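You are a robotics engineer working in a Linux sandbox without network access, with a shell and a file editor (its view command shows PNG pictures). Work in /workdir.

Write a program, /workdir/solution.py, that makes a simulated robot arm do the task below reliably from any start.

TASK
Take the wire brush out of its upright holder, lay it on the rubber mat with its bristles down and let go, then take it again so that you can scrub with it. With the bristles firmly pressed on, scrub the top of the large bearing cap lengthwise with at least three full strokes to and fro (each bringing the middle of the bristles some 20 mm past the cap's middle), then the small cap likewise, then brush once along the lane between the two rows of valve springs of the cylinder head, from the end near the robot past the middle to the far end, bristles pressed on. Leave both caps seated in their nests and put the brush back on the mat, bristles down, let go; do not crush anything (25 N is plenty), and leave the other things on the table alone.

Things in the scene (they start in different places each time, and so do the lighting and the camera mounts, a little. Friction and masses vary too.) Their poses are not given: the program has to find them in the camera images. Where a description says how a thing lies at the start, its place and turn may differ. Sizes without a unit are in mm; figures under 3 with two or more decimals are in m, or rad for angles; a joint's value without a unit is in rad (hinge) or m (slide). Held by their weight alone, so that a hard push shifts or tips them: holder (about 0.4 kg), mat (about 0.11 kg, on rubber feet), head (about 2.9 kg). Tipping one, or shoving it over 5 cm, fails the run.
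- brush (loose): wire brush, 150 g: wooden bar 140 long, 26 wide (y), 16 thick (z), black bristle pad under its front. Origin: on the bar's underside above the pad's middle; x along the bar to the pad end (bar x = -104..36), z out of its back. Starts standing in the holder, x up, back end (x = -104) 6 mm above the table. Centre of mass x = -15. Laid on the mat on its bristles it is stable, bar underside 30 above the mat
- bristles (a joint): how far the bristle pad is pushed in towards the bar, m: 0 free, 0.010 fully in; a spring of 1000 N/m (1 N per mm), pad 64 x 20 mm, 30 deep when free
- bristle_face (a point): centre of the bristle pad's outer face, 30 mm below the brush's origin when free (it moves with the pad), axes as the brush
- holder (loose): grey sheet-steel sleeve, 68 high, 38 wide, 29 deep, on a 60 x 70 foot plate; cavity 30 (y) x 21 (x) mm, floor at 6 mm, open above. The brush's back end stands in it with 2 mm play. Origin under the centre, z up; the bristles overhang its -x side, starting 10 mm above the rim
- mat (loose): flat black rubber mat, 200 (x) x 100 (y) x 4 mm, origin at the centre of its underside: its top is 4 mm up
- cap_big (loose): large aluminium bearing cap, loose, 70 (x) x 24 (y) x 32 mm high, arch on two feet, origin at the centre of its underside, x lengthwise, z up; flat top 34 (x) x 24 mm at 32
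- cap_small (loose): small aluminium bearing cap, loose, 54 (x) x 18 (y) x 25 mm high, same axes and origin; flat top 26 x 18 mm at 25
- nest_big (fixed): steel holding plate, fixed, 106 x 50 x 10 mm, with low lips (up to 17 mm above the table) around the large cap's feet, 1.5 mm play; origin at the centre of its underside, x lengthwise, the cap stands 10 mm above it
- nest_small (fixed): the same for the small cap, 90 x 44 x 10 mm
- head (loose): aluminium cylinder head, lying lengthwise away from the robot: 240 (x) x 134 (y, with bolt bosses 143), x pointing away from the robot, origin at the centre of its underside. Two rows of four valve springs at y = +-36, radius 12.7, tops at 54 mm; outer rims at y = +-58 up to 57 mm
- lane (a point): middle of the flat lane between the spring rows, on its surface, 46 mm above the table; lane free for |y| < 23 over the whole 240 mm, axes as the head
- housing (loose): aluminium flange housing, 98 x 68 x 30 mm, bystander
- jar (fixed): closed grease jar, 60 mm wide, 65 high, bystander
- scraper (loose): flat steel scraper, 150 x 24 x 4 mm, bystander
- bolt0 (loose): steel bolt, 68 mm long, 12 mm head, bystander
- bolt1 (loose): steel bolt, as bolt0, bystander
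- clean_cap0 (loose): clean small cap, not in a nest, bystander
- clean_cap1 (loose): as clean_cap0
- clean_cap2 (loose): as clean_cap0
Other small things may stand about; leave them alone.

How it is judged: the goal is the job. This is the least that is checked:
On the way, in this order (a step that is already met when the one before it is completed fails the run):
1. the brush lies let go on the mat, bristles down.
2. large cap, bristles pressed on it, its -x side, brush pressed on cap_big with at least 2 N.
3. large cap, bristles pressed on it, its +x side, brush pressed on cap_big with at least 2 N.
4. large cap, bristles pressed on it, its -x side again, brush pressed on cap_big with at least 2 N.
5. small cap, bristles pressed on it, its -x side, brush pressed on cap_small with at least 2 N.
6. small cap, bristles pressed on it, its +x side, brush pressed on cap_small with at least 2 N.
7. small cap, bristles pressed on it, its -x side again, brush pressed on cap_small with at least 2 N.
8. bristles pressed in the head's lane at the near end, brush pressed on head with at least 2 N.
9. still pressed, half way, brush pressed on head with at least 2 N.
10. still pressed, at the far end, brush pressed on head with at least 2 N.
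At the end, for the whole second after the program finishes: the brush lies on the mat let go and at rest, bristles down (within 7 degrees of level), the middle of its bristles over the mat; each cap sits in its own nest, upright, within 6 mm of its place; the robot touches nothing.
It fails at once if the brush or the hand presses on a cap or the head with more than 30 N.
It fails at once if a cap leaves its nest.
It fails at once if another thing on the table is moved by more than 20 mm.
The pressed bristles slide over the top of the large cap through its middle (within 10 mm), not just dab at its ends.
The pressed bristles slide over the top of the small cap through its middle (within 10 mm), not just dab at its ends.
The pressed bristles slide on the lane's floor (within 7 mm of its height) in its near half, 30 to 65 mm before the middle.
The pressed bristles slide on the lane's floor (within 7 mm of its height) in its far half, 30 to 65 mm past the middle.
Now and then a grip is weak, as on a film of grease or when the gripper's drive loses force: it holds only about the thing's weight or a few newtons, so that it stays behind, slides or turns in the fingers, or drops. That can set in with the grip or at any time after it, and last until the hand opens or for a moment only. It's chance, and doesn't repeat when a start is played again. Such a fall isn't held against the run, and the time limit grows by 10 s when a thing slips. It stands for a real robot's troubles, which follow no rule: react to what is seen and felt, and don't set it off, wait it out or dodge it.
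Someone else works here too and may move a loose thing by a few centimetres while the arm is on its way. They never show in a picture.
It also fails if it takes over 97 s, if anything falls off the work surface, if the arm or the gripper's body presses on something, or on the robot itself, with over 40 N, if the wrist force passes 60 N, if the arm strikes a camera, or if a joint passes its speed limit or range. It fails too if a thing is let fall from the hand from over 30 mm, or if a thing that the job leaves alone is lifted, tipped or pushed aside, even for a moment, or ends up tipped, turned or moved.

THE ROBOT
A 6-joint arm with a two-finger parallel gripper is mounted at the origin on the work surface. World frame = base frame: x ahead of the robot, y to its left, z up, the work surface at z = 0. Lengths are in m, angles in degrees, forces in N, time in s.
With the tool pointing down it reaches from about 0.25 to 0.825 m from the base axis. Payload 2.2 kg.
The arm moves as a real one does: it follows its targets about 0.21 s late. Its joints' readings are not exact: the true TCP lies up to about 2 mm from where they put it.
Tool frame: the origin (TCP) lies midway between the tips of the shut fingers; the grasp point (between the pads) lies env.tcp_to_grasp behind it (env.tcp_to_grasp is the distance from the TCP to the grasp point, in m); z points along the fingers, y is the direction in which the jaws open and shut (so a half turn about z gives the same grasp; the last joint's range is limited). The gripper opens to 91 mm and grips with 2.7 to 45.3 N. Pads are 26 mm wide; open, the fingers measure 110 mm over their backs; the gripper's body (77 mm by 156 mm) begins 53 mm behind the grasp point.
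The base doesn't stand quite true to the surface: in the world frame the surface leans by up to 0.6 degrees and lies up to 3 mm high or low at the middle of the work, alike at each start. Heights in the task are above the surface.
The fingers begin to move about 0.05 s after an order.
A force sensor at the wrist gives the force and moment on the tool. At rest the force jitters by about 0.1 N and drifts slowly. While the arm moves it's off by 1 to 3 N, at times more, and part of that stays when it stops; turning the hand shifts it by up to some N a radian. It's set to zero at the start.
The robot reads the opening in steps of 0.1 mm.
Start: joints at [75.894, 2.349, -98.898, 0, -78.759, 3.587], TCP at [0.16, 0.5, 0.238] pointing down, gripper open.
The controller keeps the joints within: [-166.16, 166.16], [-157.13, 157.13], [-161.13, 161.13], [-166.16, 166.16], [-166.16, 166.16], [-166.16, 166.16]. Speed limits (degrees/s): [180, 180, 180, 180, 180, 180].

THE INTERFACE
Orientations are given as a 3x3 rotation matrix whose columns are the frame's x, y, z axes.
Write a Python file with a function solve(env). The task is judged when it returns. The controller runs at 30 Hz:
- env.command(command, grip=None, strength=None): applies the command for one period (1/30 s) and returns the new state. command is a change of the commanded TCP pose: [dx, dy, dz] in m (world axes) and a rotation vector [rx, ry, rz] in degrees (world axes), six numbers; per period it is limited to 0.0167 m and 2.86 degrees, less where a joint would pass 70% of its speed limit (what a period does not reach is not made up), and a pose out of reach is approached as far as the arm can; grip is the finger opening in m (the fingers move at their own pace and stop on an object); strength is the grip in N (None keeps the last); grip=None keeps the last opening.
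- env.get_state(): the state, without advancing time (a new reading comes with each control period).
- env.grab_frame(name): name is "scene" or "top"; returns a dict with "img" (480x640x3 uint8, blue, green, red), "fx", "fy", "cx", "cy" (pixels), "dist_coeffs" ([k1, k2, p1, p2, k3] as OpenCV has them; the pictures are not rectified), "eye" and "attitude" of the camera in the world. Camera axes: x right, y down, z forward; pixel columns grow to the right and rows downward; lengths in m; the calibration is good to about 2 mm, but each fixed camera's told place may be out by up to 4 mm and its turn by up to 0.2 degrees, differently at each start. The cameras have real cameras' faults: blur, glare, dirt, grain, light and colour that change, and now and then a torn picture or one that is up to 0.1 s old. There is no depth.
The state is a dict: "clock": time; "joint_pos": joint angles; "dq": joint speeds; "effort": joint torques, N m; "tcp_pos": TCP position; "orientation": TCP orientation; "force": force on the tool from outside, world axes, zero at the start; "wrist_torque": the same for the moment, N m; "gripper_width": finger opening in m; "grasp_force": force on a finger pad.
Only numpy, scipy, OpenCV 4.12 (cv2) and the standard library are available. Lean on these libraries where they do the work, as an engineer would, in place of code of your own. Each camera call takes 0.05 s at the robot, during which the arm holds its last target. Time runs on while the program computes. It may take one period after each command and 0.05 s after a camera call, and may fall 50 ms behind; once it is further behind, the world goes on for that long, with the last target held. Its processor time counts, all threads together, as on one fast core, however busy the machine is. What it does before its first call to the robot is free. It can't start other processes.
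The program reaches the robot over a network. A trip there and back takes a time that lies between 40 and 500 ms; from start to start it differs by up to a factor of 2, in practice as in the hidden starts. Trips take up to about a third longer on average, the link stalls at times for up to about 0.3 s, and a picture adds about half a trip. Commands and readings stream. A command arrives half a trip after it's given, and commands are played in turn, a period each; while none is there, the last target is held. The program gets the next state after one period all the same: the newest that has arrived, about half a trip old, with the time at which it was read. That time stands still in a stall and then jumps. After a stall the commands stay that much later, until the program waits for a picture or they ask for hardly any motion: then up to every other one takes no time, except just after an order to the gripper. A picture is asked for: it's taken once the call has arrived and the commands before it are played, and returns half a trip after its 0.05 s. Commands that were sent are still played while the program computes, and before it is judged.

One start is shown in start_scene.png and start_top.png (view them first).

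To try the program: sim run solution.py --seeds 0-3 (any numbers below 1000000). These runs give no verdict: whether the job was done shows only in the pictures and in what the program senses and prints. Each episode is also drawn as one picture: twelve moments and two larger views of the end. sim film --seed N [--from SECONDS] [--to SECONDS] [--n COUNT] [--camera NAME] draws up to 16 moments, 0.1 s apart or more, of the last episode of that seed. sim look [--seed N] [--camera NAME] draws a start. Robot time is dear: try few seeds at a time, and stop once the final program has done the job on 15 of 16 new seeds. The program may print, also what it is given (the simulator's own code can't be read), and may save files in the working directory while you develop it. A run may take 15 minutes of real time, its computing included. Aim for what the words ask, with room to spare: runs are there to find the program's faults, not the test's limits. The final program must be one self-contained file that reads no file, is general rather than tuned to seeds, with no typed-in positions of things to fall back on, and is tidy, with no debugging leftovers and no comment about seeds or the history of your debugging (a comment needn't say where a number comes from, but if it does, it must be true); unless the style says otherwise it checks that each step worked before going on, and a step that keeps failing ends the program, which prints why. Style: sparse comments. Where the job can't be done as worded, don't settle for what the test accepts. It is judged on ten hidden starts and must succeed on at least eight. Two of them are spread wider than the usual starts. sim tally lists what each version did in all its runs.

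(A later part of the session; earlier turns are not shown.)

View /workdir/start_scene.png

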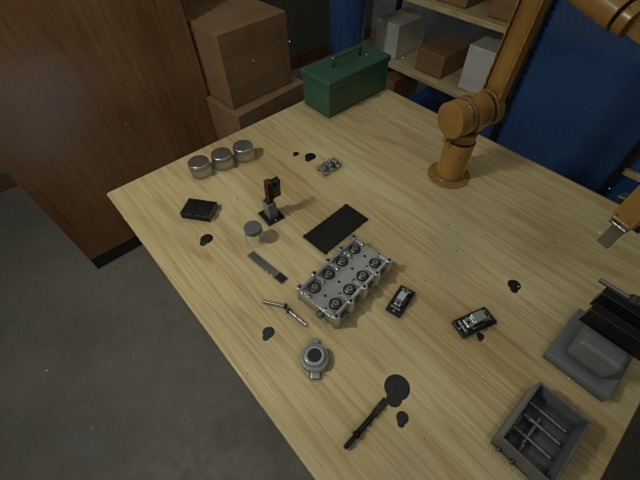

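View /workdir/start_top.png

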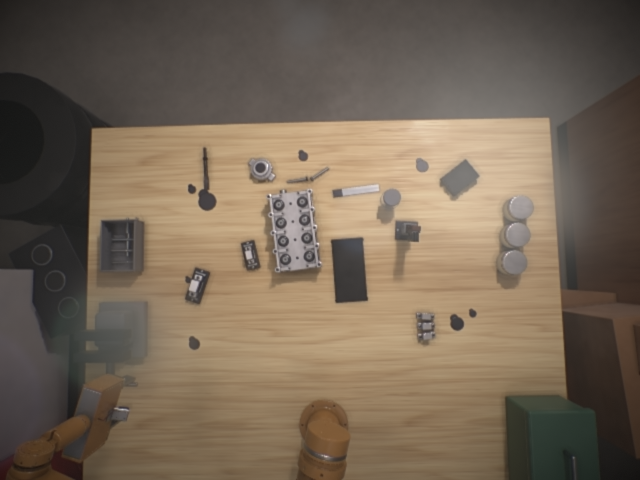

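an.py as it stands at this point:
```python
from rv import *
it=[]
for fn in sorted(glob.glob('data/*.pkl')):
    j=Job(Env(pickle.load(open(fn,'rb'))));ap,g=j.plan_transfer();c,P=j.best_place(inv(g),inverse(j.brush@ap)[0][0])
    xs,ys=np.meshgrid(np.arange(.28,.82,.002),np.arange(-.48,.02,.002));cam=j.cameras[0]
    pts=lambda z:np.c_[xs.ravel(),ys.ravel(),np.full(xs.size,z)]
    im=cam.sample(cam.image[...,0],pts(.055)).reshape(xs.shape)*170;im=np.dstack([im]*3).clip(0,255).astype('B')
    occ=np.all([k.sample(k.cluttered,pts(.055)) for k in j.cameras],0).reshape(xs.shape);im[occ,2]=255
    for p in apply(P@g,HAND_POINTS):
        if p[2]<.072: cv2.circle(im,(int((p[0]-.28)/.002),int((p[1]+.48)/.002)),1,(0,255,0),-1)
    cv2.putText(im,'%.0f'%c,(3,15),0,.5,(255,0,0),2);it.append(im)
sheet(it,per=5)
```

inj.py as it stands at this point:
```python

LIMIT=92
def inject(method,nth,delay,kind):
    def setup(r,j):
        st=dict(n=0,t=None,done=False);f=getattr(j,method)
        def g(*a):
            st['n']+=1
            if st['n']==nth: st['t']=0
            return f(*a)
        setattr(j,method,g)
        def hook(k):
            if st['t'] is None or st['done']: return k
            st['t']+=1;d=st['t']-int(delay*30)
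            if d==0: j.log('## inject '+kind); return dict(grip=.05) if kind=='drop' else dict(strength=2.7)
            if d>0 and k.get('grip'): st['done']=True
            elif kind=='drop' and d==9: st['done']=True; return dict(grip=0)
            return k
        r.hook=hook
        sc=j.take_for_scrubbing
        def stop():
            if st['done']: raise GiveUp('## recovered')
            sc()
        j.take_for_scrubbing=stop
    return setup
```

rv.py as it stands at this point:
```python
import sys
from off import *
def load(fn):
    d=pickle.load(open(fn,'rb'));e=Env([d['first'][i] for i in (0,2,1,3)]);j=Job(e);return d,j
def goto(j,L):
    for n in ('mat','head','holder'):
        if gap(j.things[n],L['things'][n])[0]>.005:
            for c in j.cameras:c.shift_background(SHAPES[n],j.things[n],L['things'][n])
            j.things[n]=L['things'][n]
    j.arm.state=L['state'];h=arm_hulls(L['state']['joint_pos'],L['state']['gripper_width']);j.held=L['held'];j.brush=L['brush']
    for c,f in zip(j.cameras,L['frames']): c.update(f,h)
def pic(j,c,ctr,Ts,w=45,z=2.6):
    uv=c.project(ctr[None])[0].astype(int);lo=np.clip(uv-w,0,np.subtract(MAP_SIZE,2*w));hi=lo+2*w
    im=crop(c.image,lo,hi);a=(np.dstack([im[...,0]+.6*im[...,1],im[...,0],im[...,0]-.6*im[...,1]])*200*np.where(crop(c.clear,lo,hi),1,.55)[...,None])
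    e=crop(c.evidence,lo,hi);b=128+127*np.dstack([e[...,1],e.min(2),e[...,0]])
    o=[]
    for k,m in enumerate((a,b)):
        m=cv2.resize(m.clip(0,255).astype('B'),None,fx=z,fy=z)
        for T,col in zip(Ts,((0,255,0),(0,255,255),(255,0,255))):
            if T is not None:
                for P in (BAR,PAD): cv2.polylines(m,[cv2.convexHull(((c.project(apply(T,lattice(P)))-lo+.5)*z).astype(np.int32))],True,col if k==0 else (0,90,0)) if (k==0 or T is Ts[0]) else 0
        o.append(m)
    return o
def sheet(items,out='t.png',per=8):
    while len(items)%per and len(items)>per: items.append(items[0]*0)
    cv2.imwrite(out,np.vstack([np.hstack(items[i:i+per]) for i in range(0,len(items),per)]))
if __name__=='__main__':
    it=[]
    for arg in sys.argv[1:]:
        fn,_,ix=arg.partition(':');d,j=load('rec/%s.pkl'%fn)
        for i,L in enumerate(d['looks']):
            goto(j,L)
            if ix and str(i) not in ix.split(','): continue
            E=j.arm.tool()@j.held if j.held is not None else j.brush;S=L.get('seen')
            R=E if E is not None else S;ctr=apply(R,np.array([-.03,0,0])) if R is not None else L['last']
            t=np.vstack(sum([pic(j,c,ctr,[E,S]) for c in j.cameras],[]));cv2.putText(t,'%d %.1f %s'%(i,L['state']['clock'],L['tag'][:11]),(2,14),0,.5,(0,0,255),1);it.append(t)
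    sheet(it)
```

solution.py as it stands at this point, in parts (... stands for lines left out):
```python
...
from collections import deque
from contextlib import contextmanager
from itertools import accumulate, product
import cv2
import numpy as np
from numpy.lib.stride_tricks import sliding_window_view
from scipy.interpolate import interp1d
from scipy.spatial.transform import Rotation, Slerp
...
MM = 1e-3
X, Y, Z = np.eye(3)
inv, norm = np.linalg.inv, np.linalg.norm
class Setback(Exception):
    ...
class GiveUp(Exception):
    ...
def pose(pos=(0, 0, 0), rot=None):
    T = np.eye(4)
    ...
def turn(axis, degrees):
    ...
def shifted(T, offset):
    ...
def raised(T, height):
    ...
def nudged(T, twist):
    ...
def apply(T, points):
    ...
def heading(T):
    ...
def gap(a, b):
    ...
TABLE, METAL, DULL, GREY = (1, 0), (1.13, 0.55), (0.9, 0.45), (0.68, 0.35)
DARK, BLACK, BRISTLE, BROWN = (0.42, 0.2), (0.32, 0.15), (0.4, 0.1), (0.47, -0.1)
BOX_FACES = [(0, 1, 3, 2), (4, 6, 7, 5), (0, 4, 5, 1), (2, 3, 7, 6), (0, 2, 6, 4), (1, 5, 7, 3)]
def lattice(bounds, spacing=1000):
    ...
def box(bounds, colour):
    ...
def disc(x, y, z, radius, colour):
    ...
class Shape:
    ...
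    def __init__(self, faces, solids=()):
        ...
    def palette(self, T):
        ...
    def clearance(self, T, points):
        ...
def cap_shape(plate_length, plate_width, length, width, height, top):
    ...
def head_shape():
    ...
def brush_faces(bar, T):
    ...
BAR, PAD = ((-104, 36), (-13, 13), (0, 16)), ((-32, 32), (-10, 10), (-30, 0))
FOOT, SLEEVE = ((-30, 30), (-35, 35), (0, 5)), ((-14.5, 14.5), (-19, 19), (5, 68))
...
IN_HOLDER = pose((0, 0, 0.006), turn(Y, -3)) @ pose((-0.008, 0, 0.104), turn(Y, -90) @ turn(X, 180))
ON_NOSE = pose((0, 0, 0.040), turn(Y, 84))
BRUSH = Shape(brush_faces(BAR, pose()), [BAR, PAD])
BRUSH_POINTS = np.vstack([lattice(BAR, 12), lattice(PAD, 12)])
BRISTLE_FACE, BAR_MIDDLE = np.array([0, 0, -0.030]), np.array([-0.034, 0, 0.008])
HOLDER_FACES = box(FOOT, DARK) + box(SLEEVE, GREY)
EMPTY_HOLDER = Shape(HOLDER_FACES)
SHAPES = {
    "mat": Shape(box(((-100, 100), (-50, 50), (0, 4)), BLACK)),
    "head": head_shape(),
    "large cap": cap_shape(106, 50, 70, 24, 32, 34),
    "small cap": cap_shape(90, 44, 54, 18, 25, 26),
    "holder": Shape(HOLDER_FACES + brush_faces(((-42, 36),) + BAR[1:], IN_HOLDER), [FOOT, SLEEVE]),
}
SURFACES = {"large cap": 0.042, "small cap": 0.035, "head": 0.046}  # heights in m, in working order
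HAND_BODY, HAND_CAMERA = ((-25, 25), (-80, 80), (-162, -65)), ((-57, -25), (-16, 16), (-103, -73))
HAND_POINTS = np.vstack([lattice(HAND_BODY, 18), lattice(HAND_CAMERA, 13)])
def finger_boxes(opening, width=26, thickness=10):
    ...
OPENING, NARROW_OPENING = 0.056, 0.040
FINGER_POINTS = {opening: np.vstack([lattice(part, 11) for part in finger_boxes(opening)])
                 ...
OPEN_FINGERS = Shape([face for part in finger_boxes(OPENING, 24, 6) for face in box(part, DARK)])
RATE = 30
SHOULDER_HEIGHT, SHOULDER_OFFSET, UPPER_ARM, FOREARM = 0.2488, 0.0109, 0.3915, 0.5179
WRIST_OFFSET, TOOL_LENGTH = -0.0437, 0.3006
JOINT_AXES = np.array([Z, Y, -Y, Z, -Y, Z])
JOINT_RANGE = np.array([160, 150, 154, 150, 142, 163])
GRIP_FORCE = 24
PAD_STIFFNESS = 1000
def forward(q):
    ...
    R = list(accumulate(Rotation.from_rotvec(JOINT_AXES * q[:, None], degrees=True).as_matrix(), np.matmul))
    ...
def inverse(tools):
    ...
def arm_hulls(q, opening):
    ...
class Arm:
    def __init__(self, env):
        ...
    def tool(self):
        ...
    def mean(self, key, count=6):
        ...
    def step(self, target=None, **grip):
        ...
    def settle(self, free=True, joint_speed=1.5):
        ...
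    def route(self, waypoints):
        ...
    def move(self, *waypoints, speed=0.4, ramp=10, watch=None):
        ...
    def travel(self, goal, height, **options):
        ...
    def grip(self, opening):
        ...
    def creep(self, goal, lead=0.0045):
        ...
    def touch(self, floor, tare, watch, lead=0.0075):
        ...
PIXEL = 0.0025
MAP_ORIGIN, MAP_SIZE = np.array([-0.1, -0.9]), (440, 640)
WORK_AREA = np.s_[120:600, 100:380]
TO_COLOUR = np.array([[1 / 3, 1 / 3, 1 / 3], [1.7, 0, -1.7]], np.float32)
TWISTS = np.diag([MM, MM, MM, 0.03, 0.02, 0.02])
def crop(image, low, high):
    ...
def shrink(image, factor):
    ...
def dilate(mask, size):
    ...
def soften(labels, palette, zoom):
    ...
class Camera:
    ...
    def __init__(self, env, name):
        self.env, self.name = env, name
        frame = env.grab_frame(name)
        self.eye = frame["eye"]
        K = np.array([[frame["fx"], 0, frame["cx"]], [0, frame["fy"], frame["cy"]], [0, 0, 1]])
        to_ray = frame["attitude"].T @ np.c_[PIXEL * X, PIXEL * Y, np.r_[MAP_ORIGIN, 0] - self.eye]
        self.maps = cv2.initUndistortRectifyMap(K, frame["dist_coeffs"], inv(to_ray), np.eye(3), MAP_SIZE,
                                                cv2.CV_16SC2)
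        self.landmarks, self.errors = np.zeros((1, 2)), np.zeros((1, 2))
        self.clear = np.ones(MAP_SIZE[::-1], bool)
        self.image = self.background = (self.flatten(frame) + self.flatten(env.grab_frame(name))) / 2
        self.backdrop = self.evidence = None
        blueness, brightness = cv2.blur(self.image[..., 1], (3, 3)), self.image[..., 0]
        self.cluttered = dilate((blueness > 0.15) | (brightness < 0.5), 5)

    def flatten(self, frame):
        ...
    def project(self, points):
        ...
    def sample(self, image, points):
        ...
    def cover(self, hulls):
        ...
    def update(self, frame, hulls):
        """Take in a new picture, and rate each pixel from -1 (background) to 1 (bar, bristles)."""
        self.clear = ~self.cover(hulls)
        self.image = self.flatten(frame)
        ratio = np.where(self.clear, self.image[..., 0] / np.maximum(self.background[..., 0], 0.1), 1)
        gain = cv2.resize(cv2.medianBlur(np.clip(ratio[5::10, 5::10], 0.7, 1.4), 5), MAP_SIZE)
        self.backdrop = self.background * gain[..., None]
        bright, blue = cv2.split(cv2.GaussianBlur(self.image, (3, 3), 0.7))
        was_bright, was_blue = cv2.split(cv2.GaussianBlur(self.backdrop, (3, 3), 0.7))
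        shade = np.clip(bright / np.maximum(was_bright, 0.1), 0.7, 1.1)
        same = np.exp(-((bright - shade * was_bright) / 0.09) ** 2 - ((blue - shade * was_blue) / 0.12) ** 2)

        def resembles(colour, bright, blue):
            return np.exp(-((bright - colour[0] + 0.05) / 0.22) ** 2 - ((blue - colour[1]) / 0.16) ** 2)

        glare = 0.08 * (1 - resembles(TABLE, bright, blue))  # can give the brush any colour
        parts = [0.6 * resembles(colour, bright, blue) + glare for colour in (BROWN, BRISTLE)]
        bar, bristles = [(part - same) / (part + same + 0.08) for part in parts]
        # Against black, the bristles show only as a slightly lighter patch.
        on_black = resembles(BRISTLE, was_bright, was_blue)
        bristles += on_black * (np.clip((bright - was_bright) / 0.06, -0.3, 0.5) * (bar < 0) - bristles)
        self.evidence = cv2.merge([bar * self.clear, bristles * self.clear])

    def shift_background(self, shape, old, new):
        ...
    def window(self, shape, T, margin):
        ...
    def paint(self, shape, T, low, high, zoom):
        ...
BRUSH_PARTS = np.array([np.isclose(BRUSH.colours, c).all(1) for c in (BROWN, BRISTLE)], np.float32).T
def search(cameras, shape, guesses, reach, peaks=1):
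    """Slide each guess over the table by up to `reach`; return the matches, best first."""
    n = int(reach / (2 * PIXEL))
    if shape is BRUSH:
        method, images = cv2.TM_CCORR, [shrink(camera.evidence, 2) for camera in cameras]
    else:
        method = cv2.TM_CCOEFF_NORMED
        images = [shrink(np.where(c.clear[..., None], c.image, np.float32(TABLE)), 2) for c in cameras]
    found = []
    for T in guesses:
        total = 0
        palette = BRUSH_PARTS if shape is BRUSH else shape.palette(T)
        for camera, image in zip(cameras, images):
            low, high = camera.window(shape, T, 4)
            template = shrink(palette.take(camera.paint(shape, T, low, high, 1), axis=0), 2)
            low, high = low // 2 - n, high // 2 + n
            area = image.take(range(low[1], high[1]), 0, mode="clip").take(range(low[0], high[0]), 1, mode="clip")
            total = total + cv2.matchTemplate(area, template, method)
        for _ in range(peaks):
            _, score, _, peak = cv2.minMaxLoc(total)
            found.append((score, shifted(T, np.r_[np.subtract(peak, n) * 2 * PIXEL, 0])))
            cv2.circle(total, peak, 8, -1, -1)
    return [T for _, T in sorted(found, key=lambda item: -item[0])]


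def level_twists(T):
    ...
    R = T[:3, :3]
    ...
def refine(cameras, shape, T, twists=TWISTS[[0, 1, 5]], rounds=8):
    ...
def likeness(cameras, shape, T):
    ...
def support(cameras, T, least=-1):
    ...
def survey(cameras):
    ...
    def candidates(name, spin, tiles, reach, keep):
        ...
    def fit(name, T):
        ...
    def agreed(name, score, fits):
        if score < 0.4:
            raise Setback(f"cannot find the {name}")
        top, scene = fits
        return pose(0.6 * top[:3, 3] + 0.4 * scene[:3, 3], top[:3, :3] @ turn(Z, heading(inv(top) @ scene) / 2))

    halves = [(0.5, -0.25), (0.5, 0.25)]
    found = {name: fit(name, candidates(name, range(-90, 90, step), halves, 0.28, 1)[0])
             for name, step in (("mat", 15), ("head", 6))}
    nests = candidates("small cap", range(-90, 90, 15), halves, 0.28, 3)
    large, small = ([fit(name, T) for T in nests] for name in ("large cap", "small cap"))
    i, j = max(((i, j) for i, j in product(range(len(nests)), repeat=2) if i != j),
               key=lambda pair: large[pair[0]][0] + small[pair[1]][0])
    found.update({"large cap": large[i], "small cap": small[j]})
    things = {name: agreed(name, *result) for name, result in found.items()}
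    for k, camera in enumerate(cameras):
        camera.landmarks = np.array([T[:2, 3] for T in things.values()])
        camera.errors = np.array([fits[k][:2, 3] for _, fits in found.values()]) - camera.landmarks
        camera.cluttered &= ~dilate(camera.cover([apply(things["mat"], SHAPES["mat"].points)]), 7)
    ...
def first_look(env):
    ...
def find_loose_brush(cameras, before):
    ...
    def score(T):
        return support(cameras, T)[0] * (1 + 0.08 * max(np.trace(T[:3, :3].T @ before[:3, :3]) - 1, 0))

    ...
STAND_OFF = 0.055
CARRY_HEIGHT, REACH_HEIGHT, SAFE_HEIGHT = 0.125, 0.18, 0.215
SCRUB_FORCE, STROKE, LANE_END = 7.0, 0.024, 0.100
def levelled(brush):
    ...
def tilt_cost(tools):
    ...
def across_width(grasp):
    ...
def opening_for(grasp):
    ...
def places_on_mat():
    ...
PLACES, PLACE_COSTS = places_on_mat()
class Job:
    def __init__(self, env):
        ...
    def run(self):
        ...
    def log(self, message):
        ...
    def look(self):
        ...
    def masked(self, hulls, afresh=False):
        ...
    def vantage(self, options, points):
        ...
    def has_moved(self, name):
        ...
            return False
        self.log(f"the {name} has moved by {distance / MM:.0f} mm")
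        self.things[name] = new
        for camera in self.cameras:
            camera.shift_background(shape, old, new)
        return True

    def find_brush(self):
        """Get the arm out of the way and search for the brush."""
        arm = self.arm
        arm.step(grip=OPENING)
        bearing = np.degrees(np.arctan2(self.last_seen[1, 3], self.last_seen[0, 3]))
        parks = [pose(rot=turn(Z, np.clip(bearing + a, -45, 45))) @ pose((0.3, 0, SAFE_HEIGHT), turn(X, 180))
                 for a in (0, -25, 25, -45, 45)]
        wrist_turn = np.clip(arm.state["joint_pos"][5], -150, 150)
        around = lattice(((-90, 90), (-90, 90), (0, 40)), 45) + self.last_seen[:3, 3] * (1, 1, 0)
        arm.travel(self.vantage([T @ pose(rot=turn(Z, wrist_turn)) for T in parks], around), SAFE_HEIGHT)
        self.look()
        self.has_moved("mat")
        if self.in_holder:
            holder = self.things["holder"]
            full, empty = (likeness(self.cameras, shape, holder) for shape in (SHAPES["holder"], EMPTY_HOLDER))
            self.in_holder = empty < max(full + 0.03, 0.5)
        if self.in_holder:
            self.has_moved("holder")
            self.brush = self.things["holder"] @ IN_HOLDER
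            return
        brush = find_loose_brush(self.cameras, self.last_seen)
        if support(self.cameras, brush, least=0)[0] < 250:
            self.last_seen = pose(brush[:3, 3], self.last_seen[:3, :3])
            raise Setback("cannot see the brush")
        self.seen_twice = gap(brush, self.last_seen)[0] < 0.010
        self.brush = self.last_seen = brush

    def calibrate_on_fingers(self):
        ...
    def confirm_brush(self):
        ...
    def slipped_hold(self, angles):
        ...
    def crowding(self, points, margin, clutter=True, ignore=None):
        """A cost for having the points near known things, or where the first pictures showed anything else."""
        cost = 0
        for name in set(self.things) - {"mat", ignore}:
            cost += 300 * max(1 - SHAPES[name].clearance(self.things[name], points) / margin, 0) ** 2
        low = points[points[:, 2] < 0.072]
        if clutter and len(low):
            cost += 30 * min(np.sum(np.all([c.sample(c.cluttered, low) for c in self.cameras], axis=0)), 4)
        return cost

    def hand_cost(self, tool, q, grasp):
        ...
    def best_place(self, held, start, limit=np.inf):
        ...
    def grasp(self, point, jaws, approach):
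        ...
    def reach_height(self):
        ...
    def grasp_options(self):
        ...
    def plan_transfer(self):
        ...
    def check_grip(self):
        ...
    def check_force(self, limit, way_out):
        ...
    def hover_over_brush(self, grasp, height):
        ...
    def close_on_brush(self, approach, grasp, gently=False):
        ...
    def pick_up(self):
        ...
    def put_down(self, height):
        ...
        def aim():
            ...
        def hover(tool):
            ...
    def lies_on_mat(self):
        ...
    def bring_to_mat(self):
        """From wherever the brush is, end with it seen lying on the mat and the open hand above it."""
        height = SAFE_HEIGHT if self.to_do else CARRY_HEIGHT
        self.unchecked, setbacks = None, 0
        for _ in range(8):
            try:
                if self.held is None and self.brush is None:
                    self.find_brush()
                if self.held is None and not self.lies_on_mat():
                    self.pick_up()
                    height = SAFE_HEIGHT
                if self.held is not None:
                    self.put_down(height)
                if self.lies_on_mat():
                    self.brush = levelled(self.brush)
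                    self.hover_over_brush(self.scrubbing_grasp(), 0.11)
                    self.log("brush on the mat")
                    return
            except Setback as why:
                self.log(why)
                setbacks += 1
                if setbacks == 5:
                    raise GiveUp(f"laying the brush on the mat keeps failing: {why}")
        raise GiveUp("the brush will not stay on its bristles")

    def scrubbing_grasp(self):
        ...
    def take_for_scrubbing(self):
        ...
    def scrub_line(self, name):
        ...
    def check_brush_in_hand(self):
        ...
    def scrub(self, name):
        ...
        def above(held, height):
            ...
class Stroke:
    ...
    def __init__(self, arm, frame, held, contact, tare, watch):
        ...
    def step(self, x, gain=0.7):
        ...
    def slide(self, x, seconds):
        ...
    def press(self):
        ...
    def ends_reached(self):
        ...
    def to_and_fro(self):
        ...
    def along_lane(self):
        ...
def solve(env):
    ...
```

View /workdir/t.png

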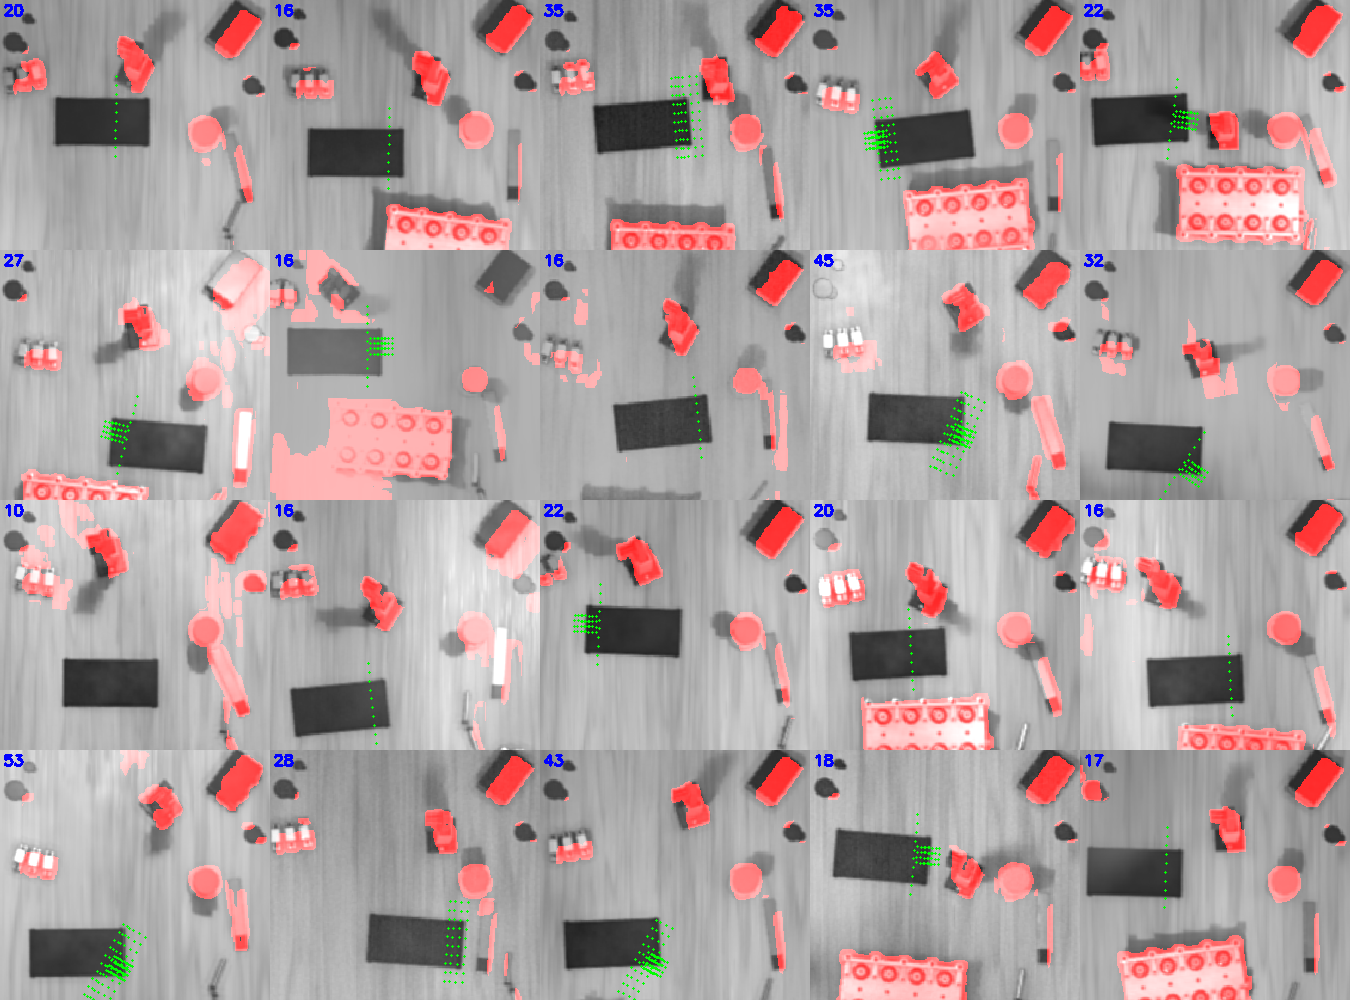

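```bash
cd /workdir; sed -i 's/(brightness < 0.5), 5)/(brightness < 0.5), 9)/; s/points\[:, 2\] < 0.072/points[:, 2] < 0.076/; s/SHAPES\["mat"\].points)\]), 7)/SHAPES["mat"].points)]), 13)/' solution.py
cat > inj2.py <<'E'

LIMIT=92
def DROP(r,j):
    global PLACE_COSTS
    keep=PLACE_COSTS;PLACE_COSTS=np.where(PLACES[:,2,2]<-.9,0,2000.)
    f=j.put_down
    def g(h):
        global PLACE_COSTS
        f(h)
        if PLACE_COSTS is not keep: PLACE_COSTS=keep;j.brush=None;j.last_seen=pose(j.last_seen[:3,3]);j.log('## on its back')
    j.put_down=g
    def stop(): raise GiveUp('## recovered')
    j.take_for_scrubbing=stop
E
cat > inj3.py <<'E'

LIMIT=92
def DROP(r,j):
    f=Stroke.press;st=[]
    def g(s):
        f(s)
        if not st:
            st.append(1);j.log('## left on cap');s.slide(.012,.4);a=j.arm
            a.move(shifted(a.target,.005*Z));a.grip(.034);a.move(shifted(a.target,.03*Z));a.settle();a.grip(0);j.check_grip()
    Stroke.press=g
E
cat solution.py dev.py inj2.py > t2.py; sim run t2.py --seeds 15 | grep -v "seen\|calib"; cat solution.py dev.py inj3.py > t2.py; sim run t2.py --seeds 16 | grep -v "seen\|calib"
```

```text
seed 15: ran (30.93 s, 6.67 s of it while the program computed)
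  peaks (forces smoothed over 0.04 s; joint_speed as a share of its limit): {'wrist_N': 3.42, 'joint_speed': 0.46}
  printed:
      7.5 s     confirm [-0.   5.6  0. ] sup -914 -0.50
     14.2 s     hold sup 135 0.10
     15.6 s     touch 46.0 mm over floor, tare -1.5 load 4.2
     16.7 s  ## on its back
     19.4 s  cannot see the brush
     21.8 s  cannot see the brush
     23.8 s  cannot see the brush
     26.4 s  cannot see the brush
     29.0 s  cannot see the brush
    stopped laying the brush on the mat keeps failing: cannot see the brush
    /workdir/rec/446421.pkl
seed 15 drawn, picture: /workdir/pics/film_55_15.png
1 run
seed 16: ran (89.38 s, 3.1 s of it while the program computed)
  peaks (forces smoothed over 0.04 s; joint_speed as a share of its limit): {'wrist_N': 8.99, 'joint_speed': 0.51}; upsets: ['mat was moved 20 mm at 3.7 s']
  printed:
      5.7 s     confirm [-0.   3.3  0. ] sup -1074 -0.73
     12.9 s  the mat has moved by 20 mm
     12.9 s     hold sup 384 0.70
     15.5 s     touch 31.0 mm over floor, tare -1.9 load 4.3
     20.3 s     confirm [-1.7 -0.2  0. ] sup -496 -0.27
     20.3 s  brush on the mat
     25.6 s     hold sup 227 0.29
     27.3 s     touch 13.4 mm over floor, tare -1.5 load 4.6
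     27.8 s  ## left on cap
     30.8 s  large cap: the brush slipped out of the fingers
     33.1 s     found [506.4 347.7  71.4] up [ 0.04 -0.    1.  ] sup 401 0.21
     36.4 s     confirm [ 0.1  0.  -0. ] sup 348 0.20
     44.0 s     hold sup -10 -0.02
     46.7 s     touch 27.0 mm over floor, tare -1.5 load 4.7
     49.3 s     confirm [-1.1 -2.1  0. ] sup -575 -0.29
     49.3 s  brush on the mat
     54.6 s     hold sup 258 0.33
     56.4 s     touch 13.1 mm over floor, tare -1.3 load 4.6
                x [-27.3  28.1] y [-1.2  1.3] load 4.2 7.1 9.7 sink -0.2
     63.7 s  large cap brushed
     65.3 s     hold sup 199 0.25
     67.0 s     touch 11.3 mm over floor, tare -1.6 load 5.1
                x [-25.3  22.5] y [-2.   1.9] load 5.2 6.8 8.4 sink -0.3
     72.5 s  small cap brushed
     74.3 s     hold sup 156 0.21
     76.1 s     touch 9.7 mm over floor, tare -1.6 load 4.6
                x [-99.9  94.3] y [-1.9  0.5] load 5.0 8.2 10.5 sink -0.4
     80.8 s     hold sup 180 0.29
     80.8 s  head brushed
     83.2 s     hold sup -48 -0.09
     85.5 s     touch 31.8 mm over floor, tare -1.5 load 4.9
     88.0 s     confirm [ 0.5 -0.8  0. ] sup -527 -0.27
     88.0 s  brush on the mat
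    job done; rise 6.1
    /workdir/rec/452460.pkl
seed 16 drawn, picture: /workdir/pics/film_56_16.png
1 run
```

```bash
cd /workdir; export OMP_NUM_THREADS=1 OPENBLAS_NUM_THREADS=1; python3 rv.py 446421:0,1,2,3 452460:2,4,7,12; cat > an.py <<'E'
from rv import *
d,j=load('rec/446421.pkl')
for i in (2,3,4):
    goto(j,d['looks'][i]);T=find_loose_brush(j.cameras,d['looks'][2]['last']);print(T[:3,3]*1e3,T[2,:3],T[:3,0],support(j.cameras,T),support(j.cameras,T,0),d['looks'][2]['last'][:3,3])
E
python3 an.py
```

View /workdir/t.png

```text
[625.1  -54.05  29.56] [-0.99 -0.07  0.14] [ 0.14  0.07 -0.99] (np.float32(-177.88861), np.float64(-0.1717071533203125)) (np.float32(188.02058), np.float64(0.18148705029579662)) [ 0.57 -0.12  0.03]
[626.4  -53.5   27.72] [-1.   -0.04  0.08] [ 0.07  0.05 -1.  ] (np.float32(-160.18857), np.float64(-0.157510883102492)) (np.float32(178.46686), np.float64(0.1754836360965155)) [ 0.57 -0.12  0.03]
[626.2  -53.15  29.12] [-1.   -0.04  0.08] [ 0.08  0.05 -1.  ] (np.float32(-170.48695), np.float64(-0.16747244964179916)) (np.float32(178.22762), np.float64(0.1750762429827557)) [ 0.57 -0.12  0.03]
Traceback (most recent call last):
  File "/workdir/rv.py", line 36, in <module>
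    t=np.vstack(sum([pic(j,c,ctr,[E,S]) for c in j.cameras],[]));cv2.putText(t,'%d %.1f %s'%(i,L['state']['clock'],L['tag'][:11]),(2,14),0,.5,(0,0,255),1);it.append(t)
                     ~~~^^^^^^^^^^^^^^^
  File "/workdir/rv.py", line 13, in pic
    uv=c.project(ctr[None])[0].astype(int);lo=np.clip(uv-w,0,np.subtract(MAP_SIZE,2*w));hi=lo+2*w
       ~~~~~~~~~^^^^^^^^^^^
  File "/workdir/solution.py", line 392, in project
    weights = 1 / (np.sum((self.landmarks - points[0, :2]) ** 2, axis=1) + 0.01)
                           ~~~~~~~~~~~~~~~^~~~~~~~~~~~~~~
ValueError: operands could not be broadcast together with shapes (4,2) (2,4)
```

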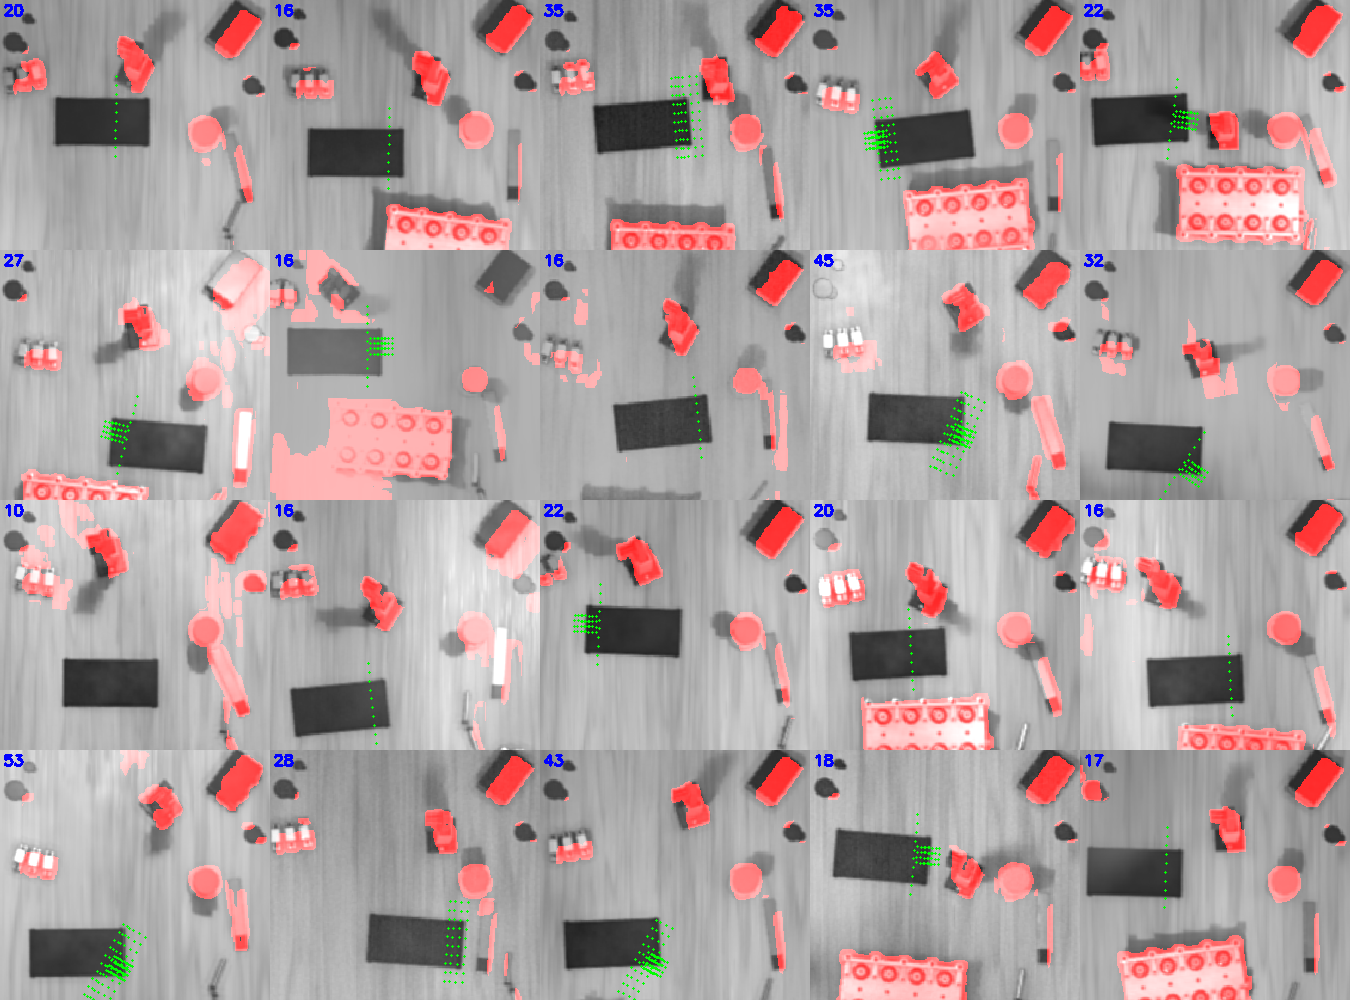

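```bash
cd /workdir; export OMP_NUM_THREADS=1 OPENBLAS_NUM_THREADS=1; cp rec/446421.pkl rec/452460.pkl keep/; sed -i "s/else L\['last'\]$/else L['last'][:3,3]/" rv.py; python3 rv.py 446421:0,1,2,3 452460:2,4,7,12
```

View /workdir/t.png

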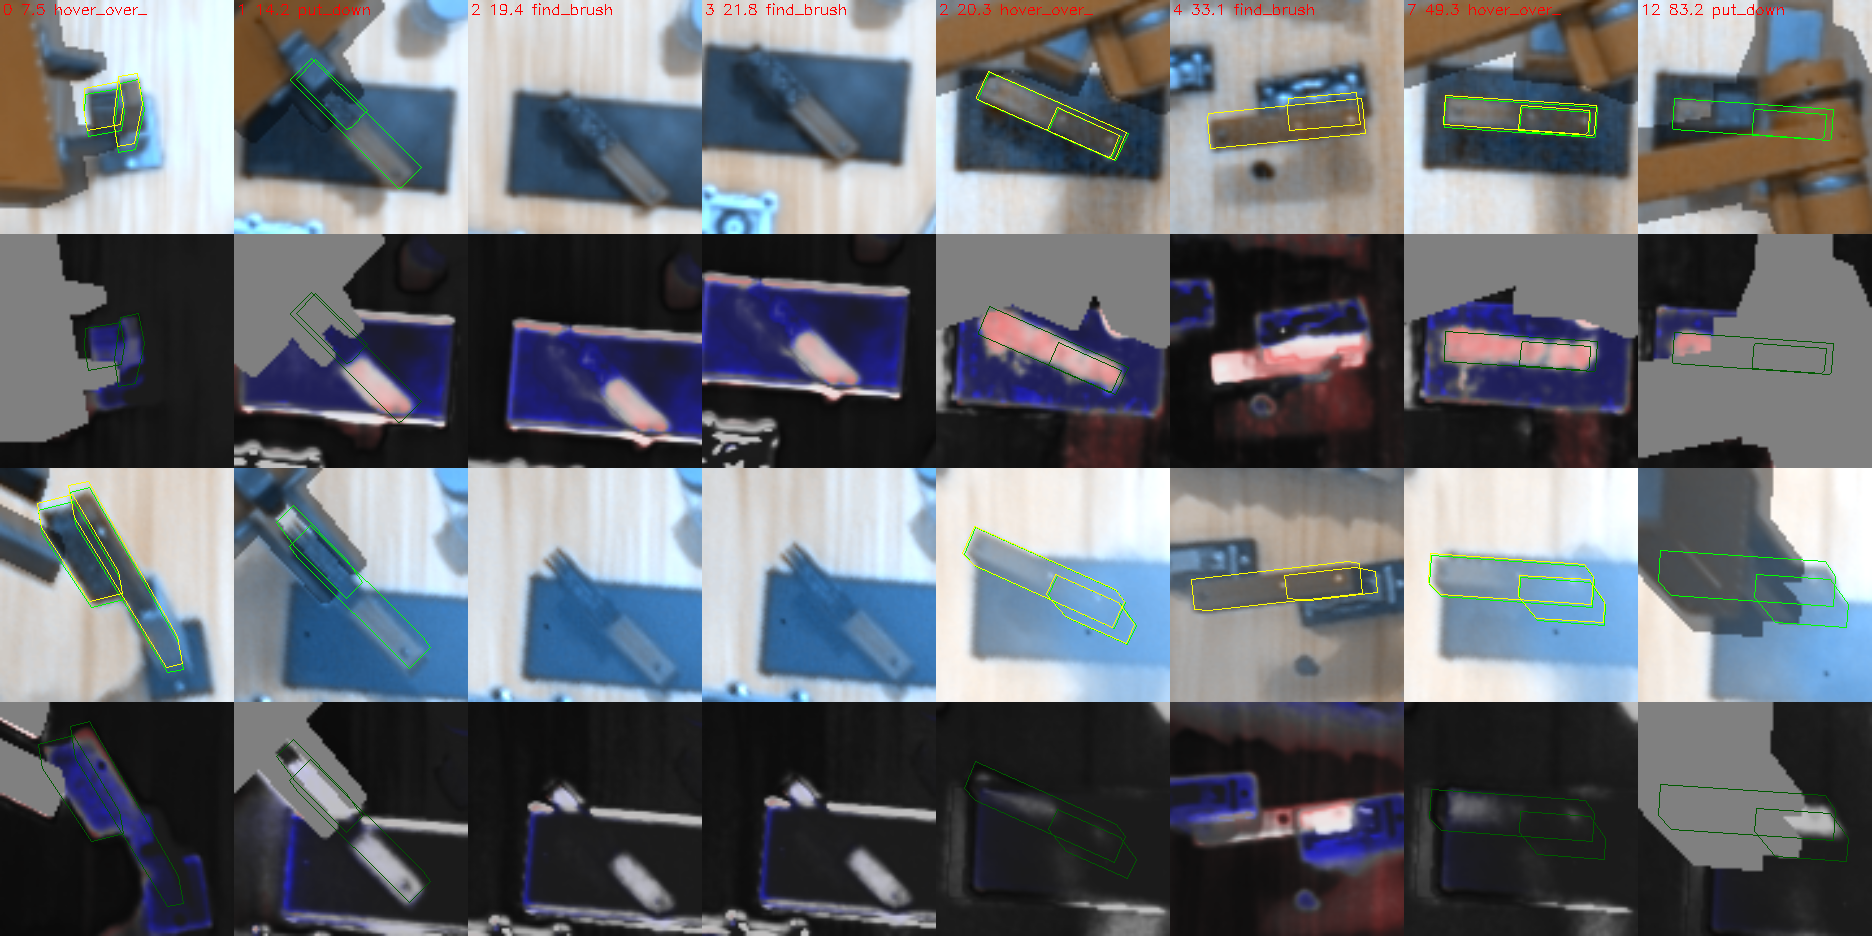

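```bash
cd /workdir; export OMP_NUM_THREADS=1 OPENBLAS_NUM_THREADS=1; python3 - <<'E'
s=open('solution.py').read()
def rep(a,b,n=1):
    global s
    assert s.count(a)==n,(a,s.count(a)); s=s.replace(a,b)
rep("on_black = resembles(BRISTLE, was_bright, was_blue)","on_black = np.maximum(resembles(BRISTLE, was_bright, was_blue), (was_blue > 0.2) & (was_bright < 0.8))")
rep("# Against black, the bristles show only as a slightly lighter patch.","# Against black, glare or not, the bristles show only as a slightly lighter patch.")
rep("return support(cameras, T)[0] * (1 +","return support(cameras, T, least=-0.5)[0] * (1 +")
rep("shrink(camera.evidence, 2)","shrink(np.maximum(camera.evidence, -0.5), 2)")
open('solution.py','w').write(s)
s=open('rv.py').read()
rep("j=Job(e);return d,j","j=Job(e)\n    if gap(d['looks'][1]['things']['head'],j.things['head'])[0]>.002: goto(j,d['looks'][0]);j.calibrate_on_fingers()\n    return d,j")
open('rv.py','w').write(s)
E
cat > an.py <<'E'
from rv import *
for fn in sorted(glob.glob('keep/*.pkl'))+['rec/'+n+'.pkl' for n in ('460679','472041','476789','471505','448186')]:
    d,j=load(fn)
    for i,L in enumerate(d['looks']):
        goto(j,L)
        if L['tag']!='find_brush' or (i>4 and 'seen' not in L): continue
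        last=L['last'] if L['last'].ndim==2 else pose(L['last'])
        T=find_loose_brush(j.cameras,last);S=L.get('seen');print(fn,i,T[:3,3]*1e3,'up',T[2,:3],'x',T[:3,0],'%.0f'%support(j.cameras,T,0)[0],'' if S is None else 'vs run: %.0f mm %.0f deg'%(gap(S,T)[0]*1e3,gap(S,T)[1]))
E
python3 an.py;  cat solution.py dev.py inj2.py > t2.py; sim run t2.py --seeds 15 | grep -v "seen\|calib"
```

```text
keep/438320.pkl 1 [ 479.48 -202.04   17.  ] up [ 0.02 -0.99  0.14] x [0.29 0.96 0.02] 1102 vs run: 2 mm 0 deg
keep/438320.pkl 4 [ 388.61 -249.03   40.92] up [-0.99 -0.    0.1 ] x [ 0.1  -0.03 -0.99] 929 vs run: 6 mm 58 deg
keep/438320.pkl 6 [ 388.53 -250.12   40.13] up [-0.99 -0.01  0.11] x [ 0.1  -0.03 -0.99] 946 vs run: 4 mm 44 deg
keep/438320.pkl 8 [ 387.64 -250.37   38.31] up [-0.99  0.    0.11] x [ 0.11 -0.02 -0.99] 945 vs run: 7 mm 51 deg
keep/438320.pkl 10 [ 392.03 -254.96   41.63] up [-1.   0.   0.1] x [ 0.06  0.07 -1.  ] 966 vs run: 1 mm 1 deg
keep/438320b.pkl 3 [418.96 -22.26  12.56] up [ 0.03 -1.   -0.03] x [0.95 0.31 0.03] 1351 vs run: 2 mm 3 deg
keep/438320b.pkl 4 [419.42 -22.09  13.07] up [ 0.03 -1.   -0.03] x [0.95 0.31 0.03] 1342 vs run: 1 mm 0 deg
keep/438320b.pkl 5 [419.21 -22.24  12.75] up [ 0.03 -1.   -0.03] x [0.95 0.31 0.03] 1340 vs run: 2 mm 0 deg
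keep/438320b.pkl 6 [419.43 -22.13  12.81] up [ 0.02 -1.   -0.03] x [0.95 0.31 0.02] 1341 vs run: 1 mm 0 deg
keep/438320b.pkl 7 [419.43 -22.09  12.7 ] up [ 0.03 -1.   -0.03] x [0.95 0.31 0.03] 1341 vs run: 1 mm 0 deg
keep/441116.pkl 1 [ 446.84 -369.14    9.28] up [-0.08 -0.99  0.07] x [ 0.74 -0.66 -0.08] 1288 vs run: 1 mm 1 deg
keep/441116.pkl 4 [ 479.1  -257.13   36.37] up [-1.   -0.01  0.09] x [ 0.08 -0.04 -1.  ] 711 vs run: 1 mm 1 deg
keep/446421.pkl 2 [ 569.08 -122.48   12.91] up [-0.05  0.03 -1.  ] x [-0.7  -0.71 -0.05] 321 
keep/446421.pkl 3 [ 569.24 -122.09   15.13] up [-0.04  0.02 -1.  ] x [-0.7  -0.71 -0.04] 321 
keep/446421.pkl 4 [ 549.78 -346.09   42.71] up [-0.99  0.05  0.1 ] x [-0.03 -0.11 -0.99] 294 
keep/452460.pkl 4 [506.29 347.77  69.32] up [0.01 0.   1.  ] x [ 0.99 -0.11  0.01] 692 vs run: 2 mm 2 deg
keep/472041.pkl 3 [ 489.35 -171.09   32.77] up [0.02 0.23 0.97] x [ 1.   -0.02  0.02] 915 vs run: 1 mm 2 deg
keep/472041.pkl 5 [ 489.54 -171.21   33.46] up [0.02 0.21 0.98] x [ 1.   -0.02  0.02] 911 vs run: 0 mm 0 deg
keep/472041.pkl 7 [ 489.6  -171.08   33.46] up [0.02 0.21 0.98] x [ 1.   -0.01  0.02] 924 vs run: 0 mm 0 deg
keep/472041.pkl 9 [ 489.56 -171.22   33.46] up [0.02 0.21 0.98] x [ 1.   -0.02  0.02] 918 vs run: 0 mm 0 deg
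keep/478037.pkl 1 [ 519.95 -224.13   13.01] up [-0.   -0.99  0.12] x [ 0.21  0.98 -0.  ] 1044 vs run: 2 mm 0 deg
keep/478037.pkl 4 [ 416.62 -280.31   42.71] up [-1.    0.01  0.1 ] x [ 0.1  -0.03 -1.  ] 706 vs run: 11 mm 70 deg
rec/460679.pkl 3 [ 528.91 -118.69   33.  ] up [0. 0. 1.] x [1.   0.03 0.  ] 502 vs run: 1 mm 0 deg
rec/460679.pkl 5 [396.2  -34.59   9.81] up [-0.01  1.    0.  ] x [ 0.45 -0.89 -0.01] 897 vs run: 1 mm 1 deg
rec/460679.pkl 11 [ 537.78 -110.98   33.  ] up [0. 0. 1.] x [0.98 0.19 0.  ] 516 vs run: 1 mm 0 deg
rec/472041.pkl 3 [ 450.57 -183.58   34.84] up [0.04 0.14 0.99] x [1.   0.01 0.04] 727 vs run: 0 mm 0 deg
rec/472041.pkl 6 [553.35  -5.24  53.51] up [-0.07 -0.96 -0.26] x [ 1.    0.01 -0.07] 1144 vs run: 0 mm 0 deg
rec/472041.pkl 10 [ 463.4  -186.16   39.48] up [-0.99 -0.    0.11] x [ 0.1   0.02 -0.99] 747 vs run: 5 mm 33 deg
rec/472041.pkl 14 [ 490.01 -171.35   34.49] up [0.03 0.24 0.97] x [0.98 0.22 0.03] 796 vs run: 4 mm 7 deg
rec/476789.pkl 6 [390.82 105.35  56.17] up [-0.01  1.    0.03] x [ 0.99  0.13 -0.01] 963 vs run: 1 mm 1 deg
rec/471505.pkl 1 [ 388.29 -315.32    9.75] up [-0.05  0.97  0.24] x [-0.85 -0.53 -0.05] 1214 vs run: 1 mm 1 deg
rec/448186.pkl 6 [ 517.76 -285.17   63.19] up [ 0.42 -0.9  -0.1 ] x [0.89 0.18 0.42] 727 vs run: 57 mm 97 deg
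seed 15: ran (70.28 s, 11.04 s of it while the program computed)
  peaks (forces smoothed over 0.04 s; joint_speed as a share of its limit): {'wrist_N': 7.49, 'joint_speed': 0.46}
  printed:
      6.6 s     confirm [-0.   5.6  0. ] sup -889 -0.49
     13.5 s     hold sup 121 0.09
     15.3 s     touch 48.9 mm over floor, tare -1.3 load 8.5
     16.3 s  ## on its back
     19.1 s     found [ 546.3 -343.6   40.8] up [-0.99 -0.    0.11] sup 33 0.02
     23.8 s     confirm [ 0.  -0.1  0.2] sup 0 0.00
     29.2 s  the fingers did not get a firm hold
     31.8 s     found [ 546.6 -343.8   40.8] up [-0.99 -0.    0.11] sup 47 0.03
     36.7 s     confirm [ 0. -0.  0.] sup -12 -0.01
     42.1 s  the fingers did not get a firm hold
     44.7 s  cannot see the brush
     47.0 s     found [ 548.8 -342.6   42.2] up [-1.    0.02  0.09] sup 104 0.07
     51.5 s     confirm [0. 0. 0.] sup 70 0.04
     56.9 s  the fingers did not get a firm hold
     59.5 s     found [ 551.  -348.9   38.5] up [-0.99  0.08  0.09] sup 174 0.11
     63.4 s     confirm [ 0. -0.  0.] sup 108 0.07
     68.8 s  the fingers did not get a firm hold
    stopped laying the brush on the mat keeps failing: the fingers did not get a firm hold
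    /workdir/rec/446421.pkl
seed 15 drawn, picture: /workdir/pics/film_57_15.png
1 run
```

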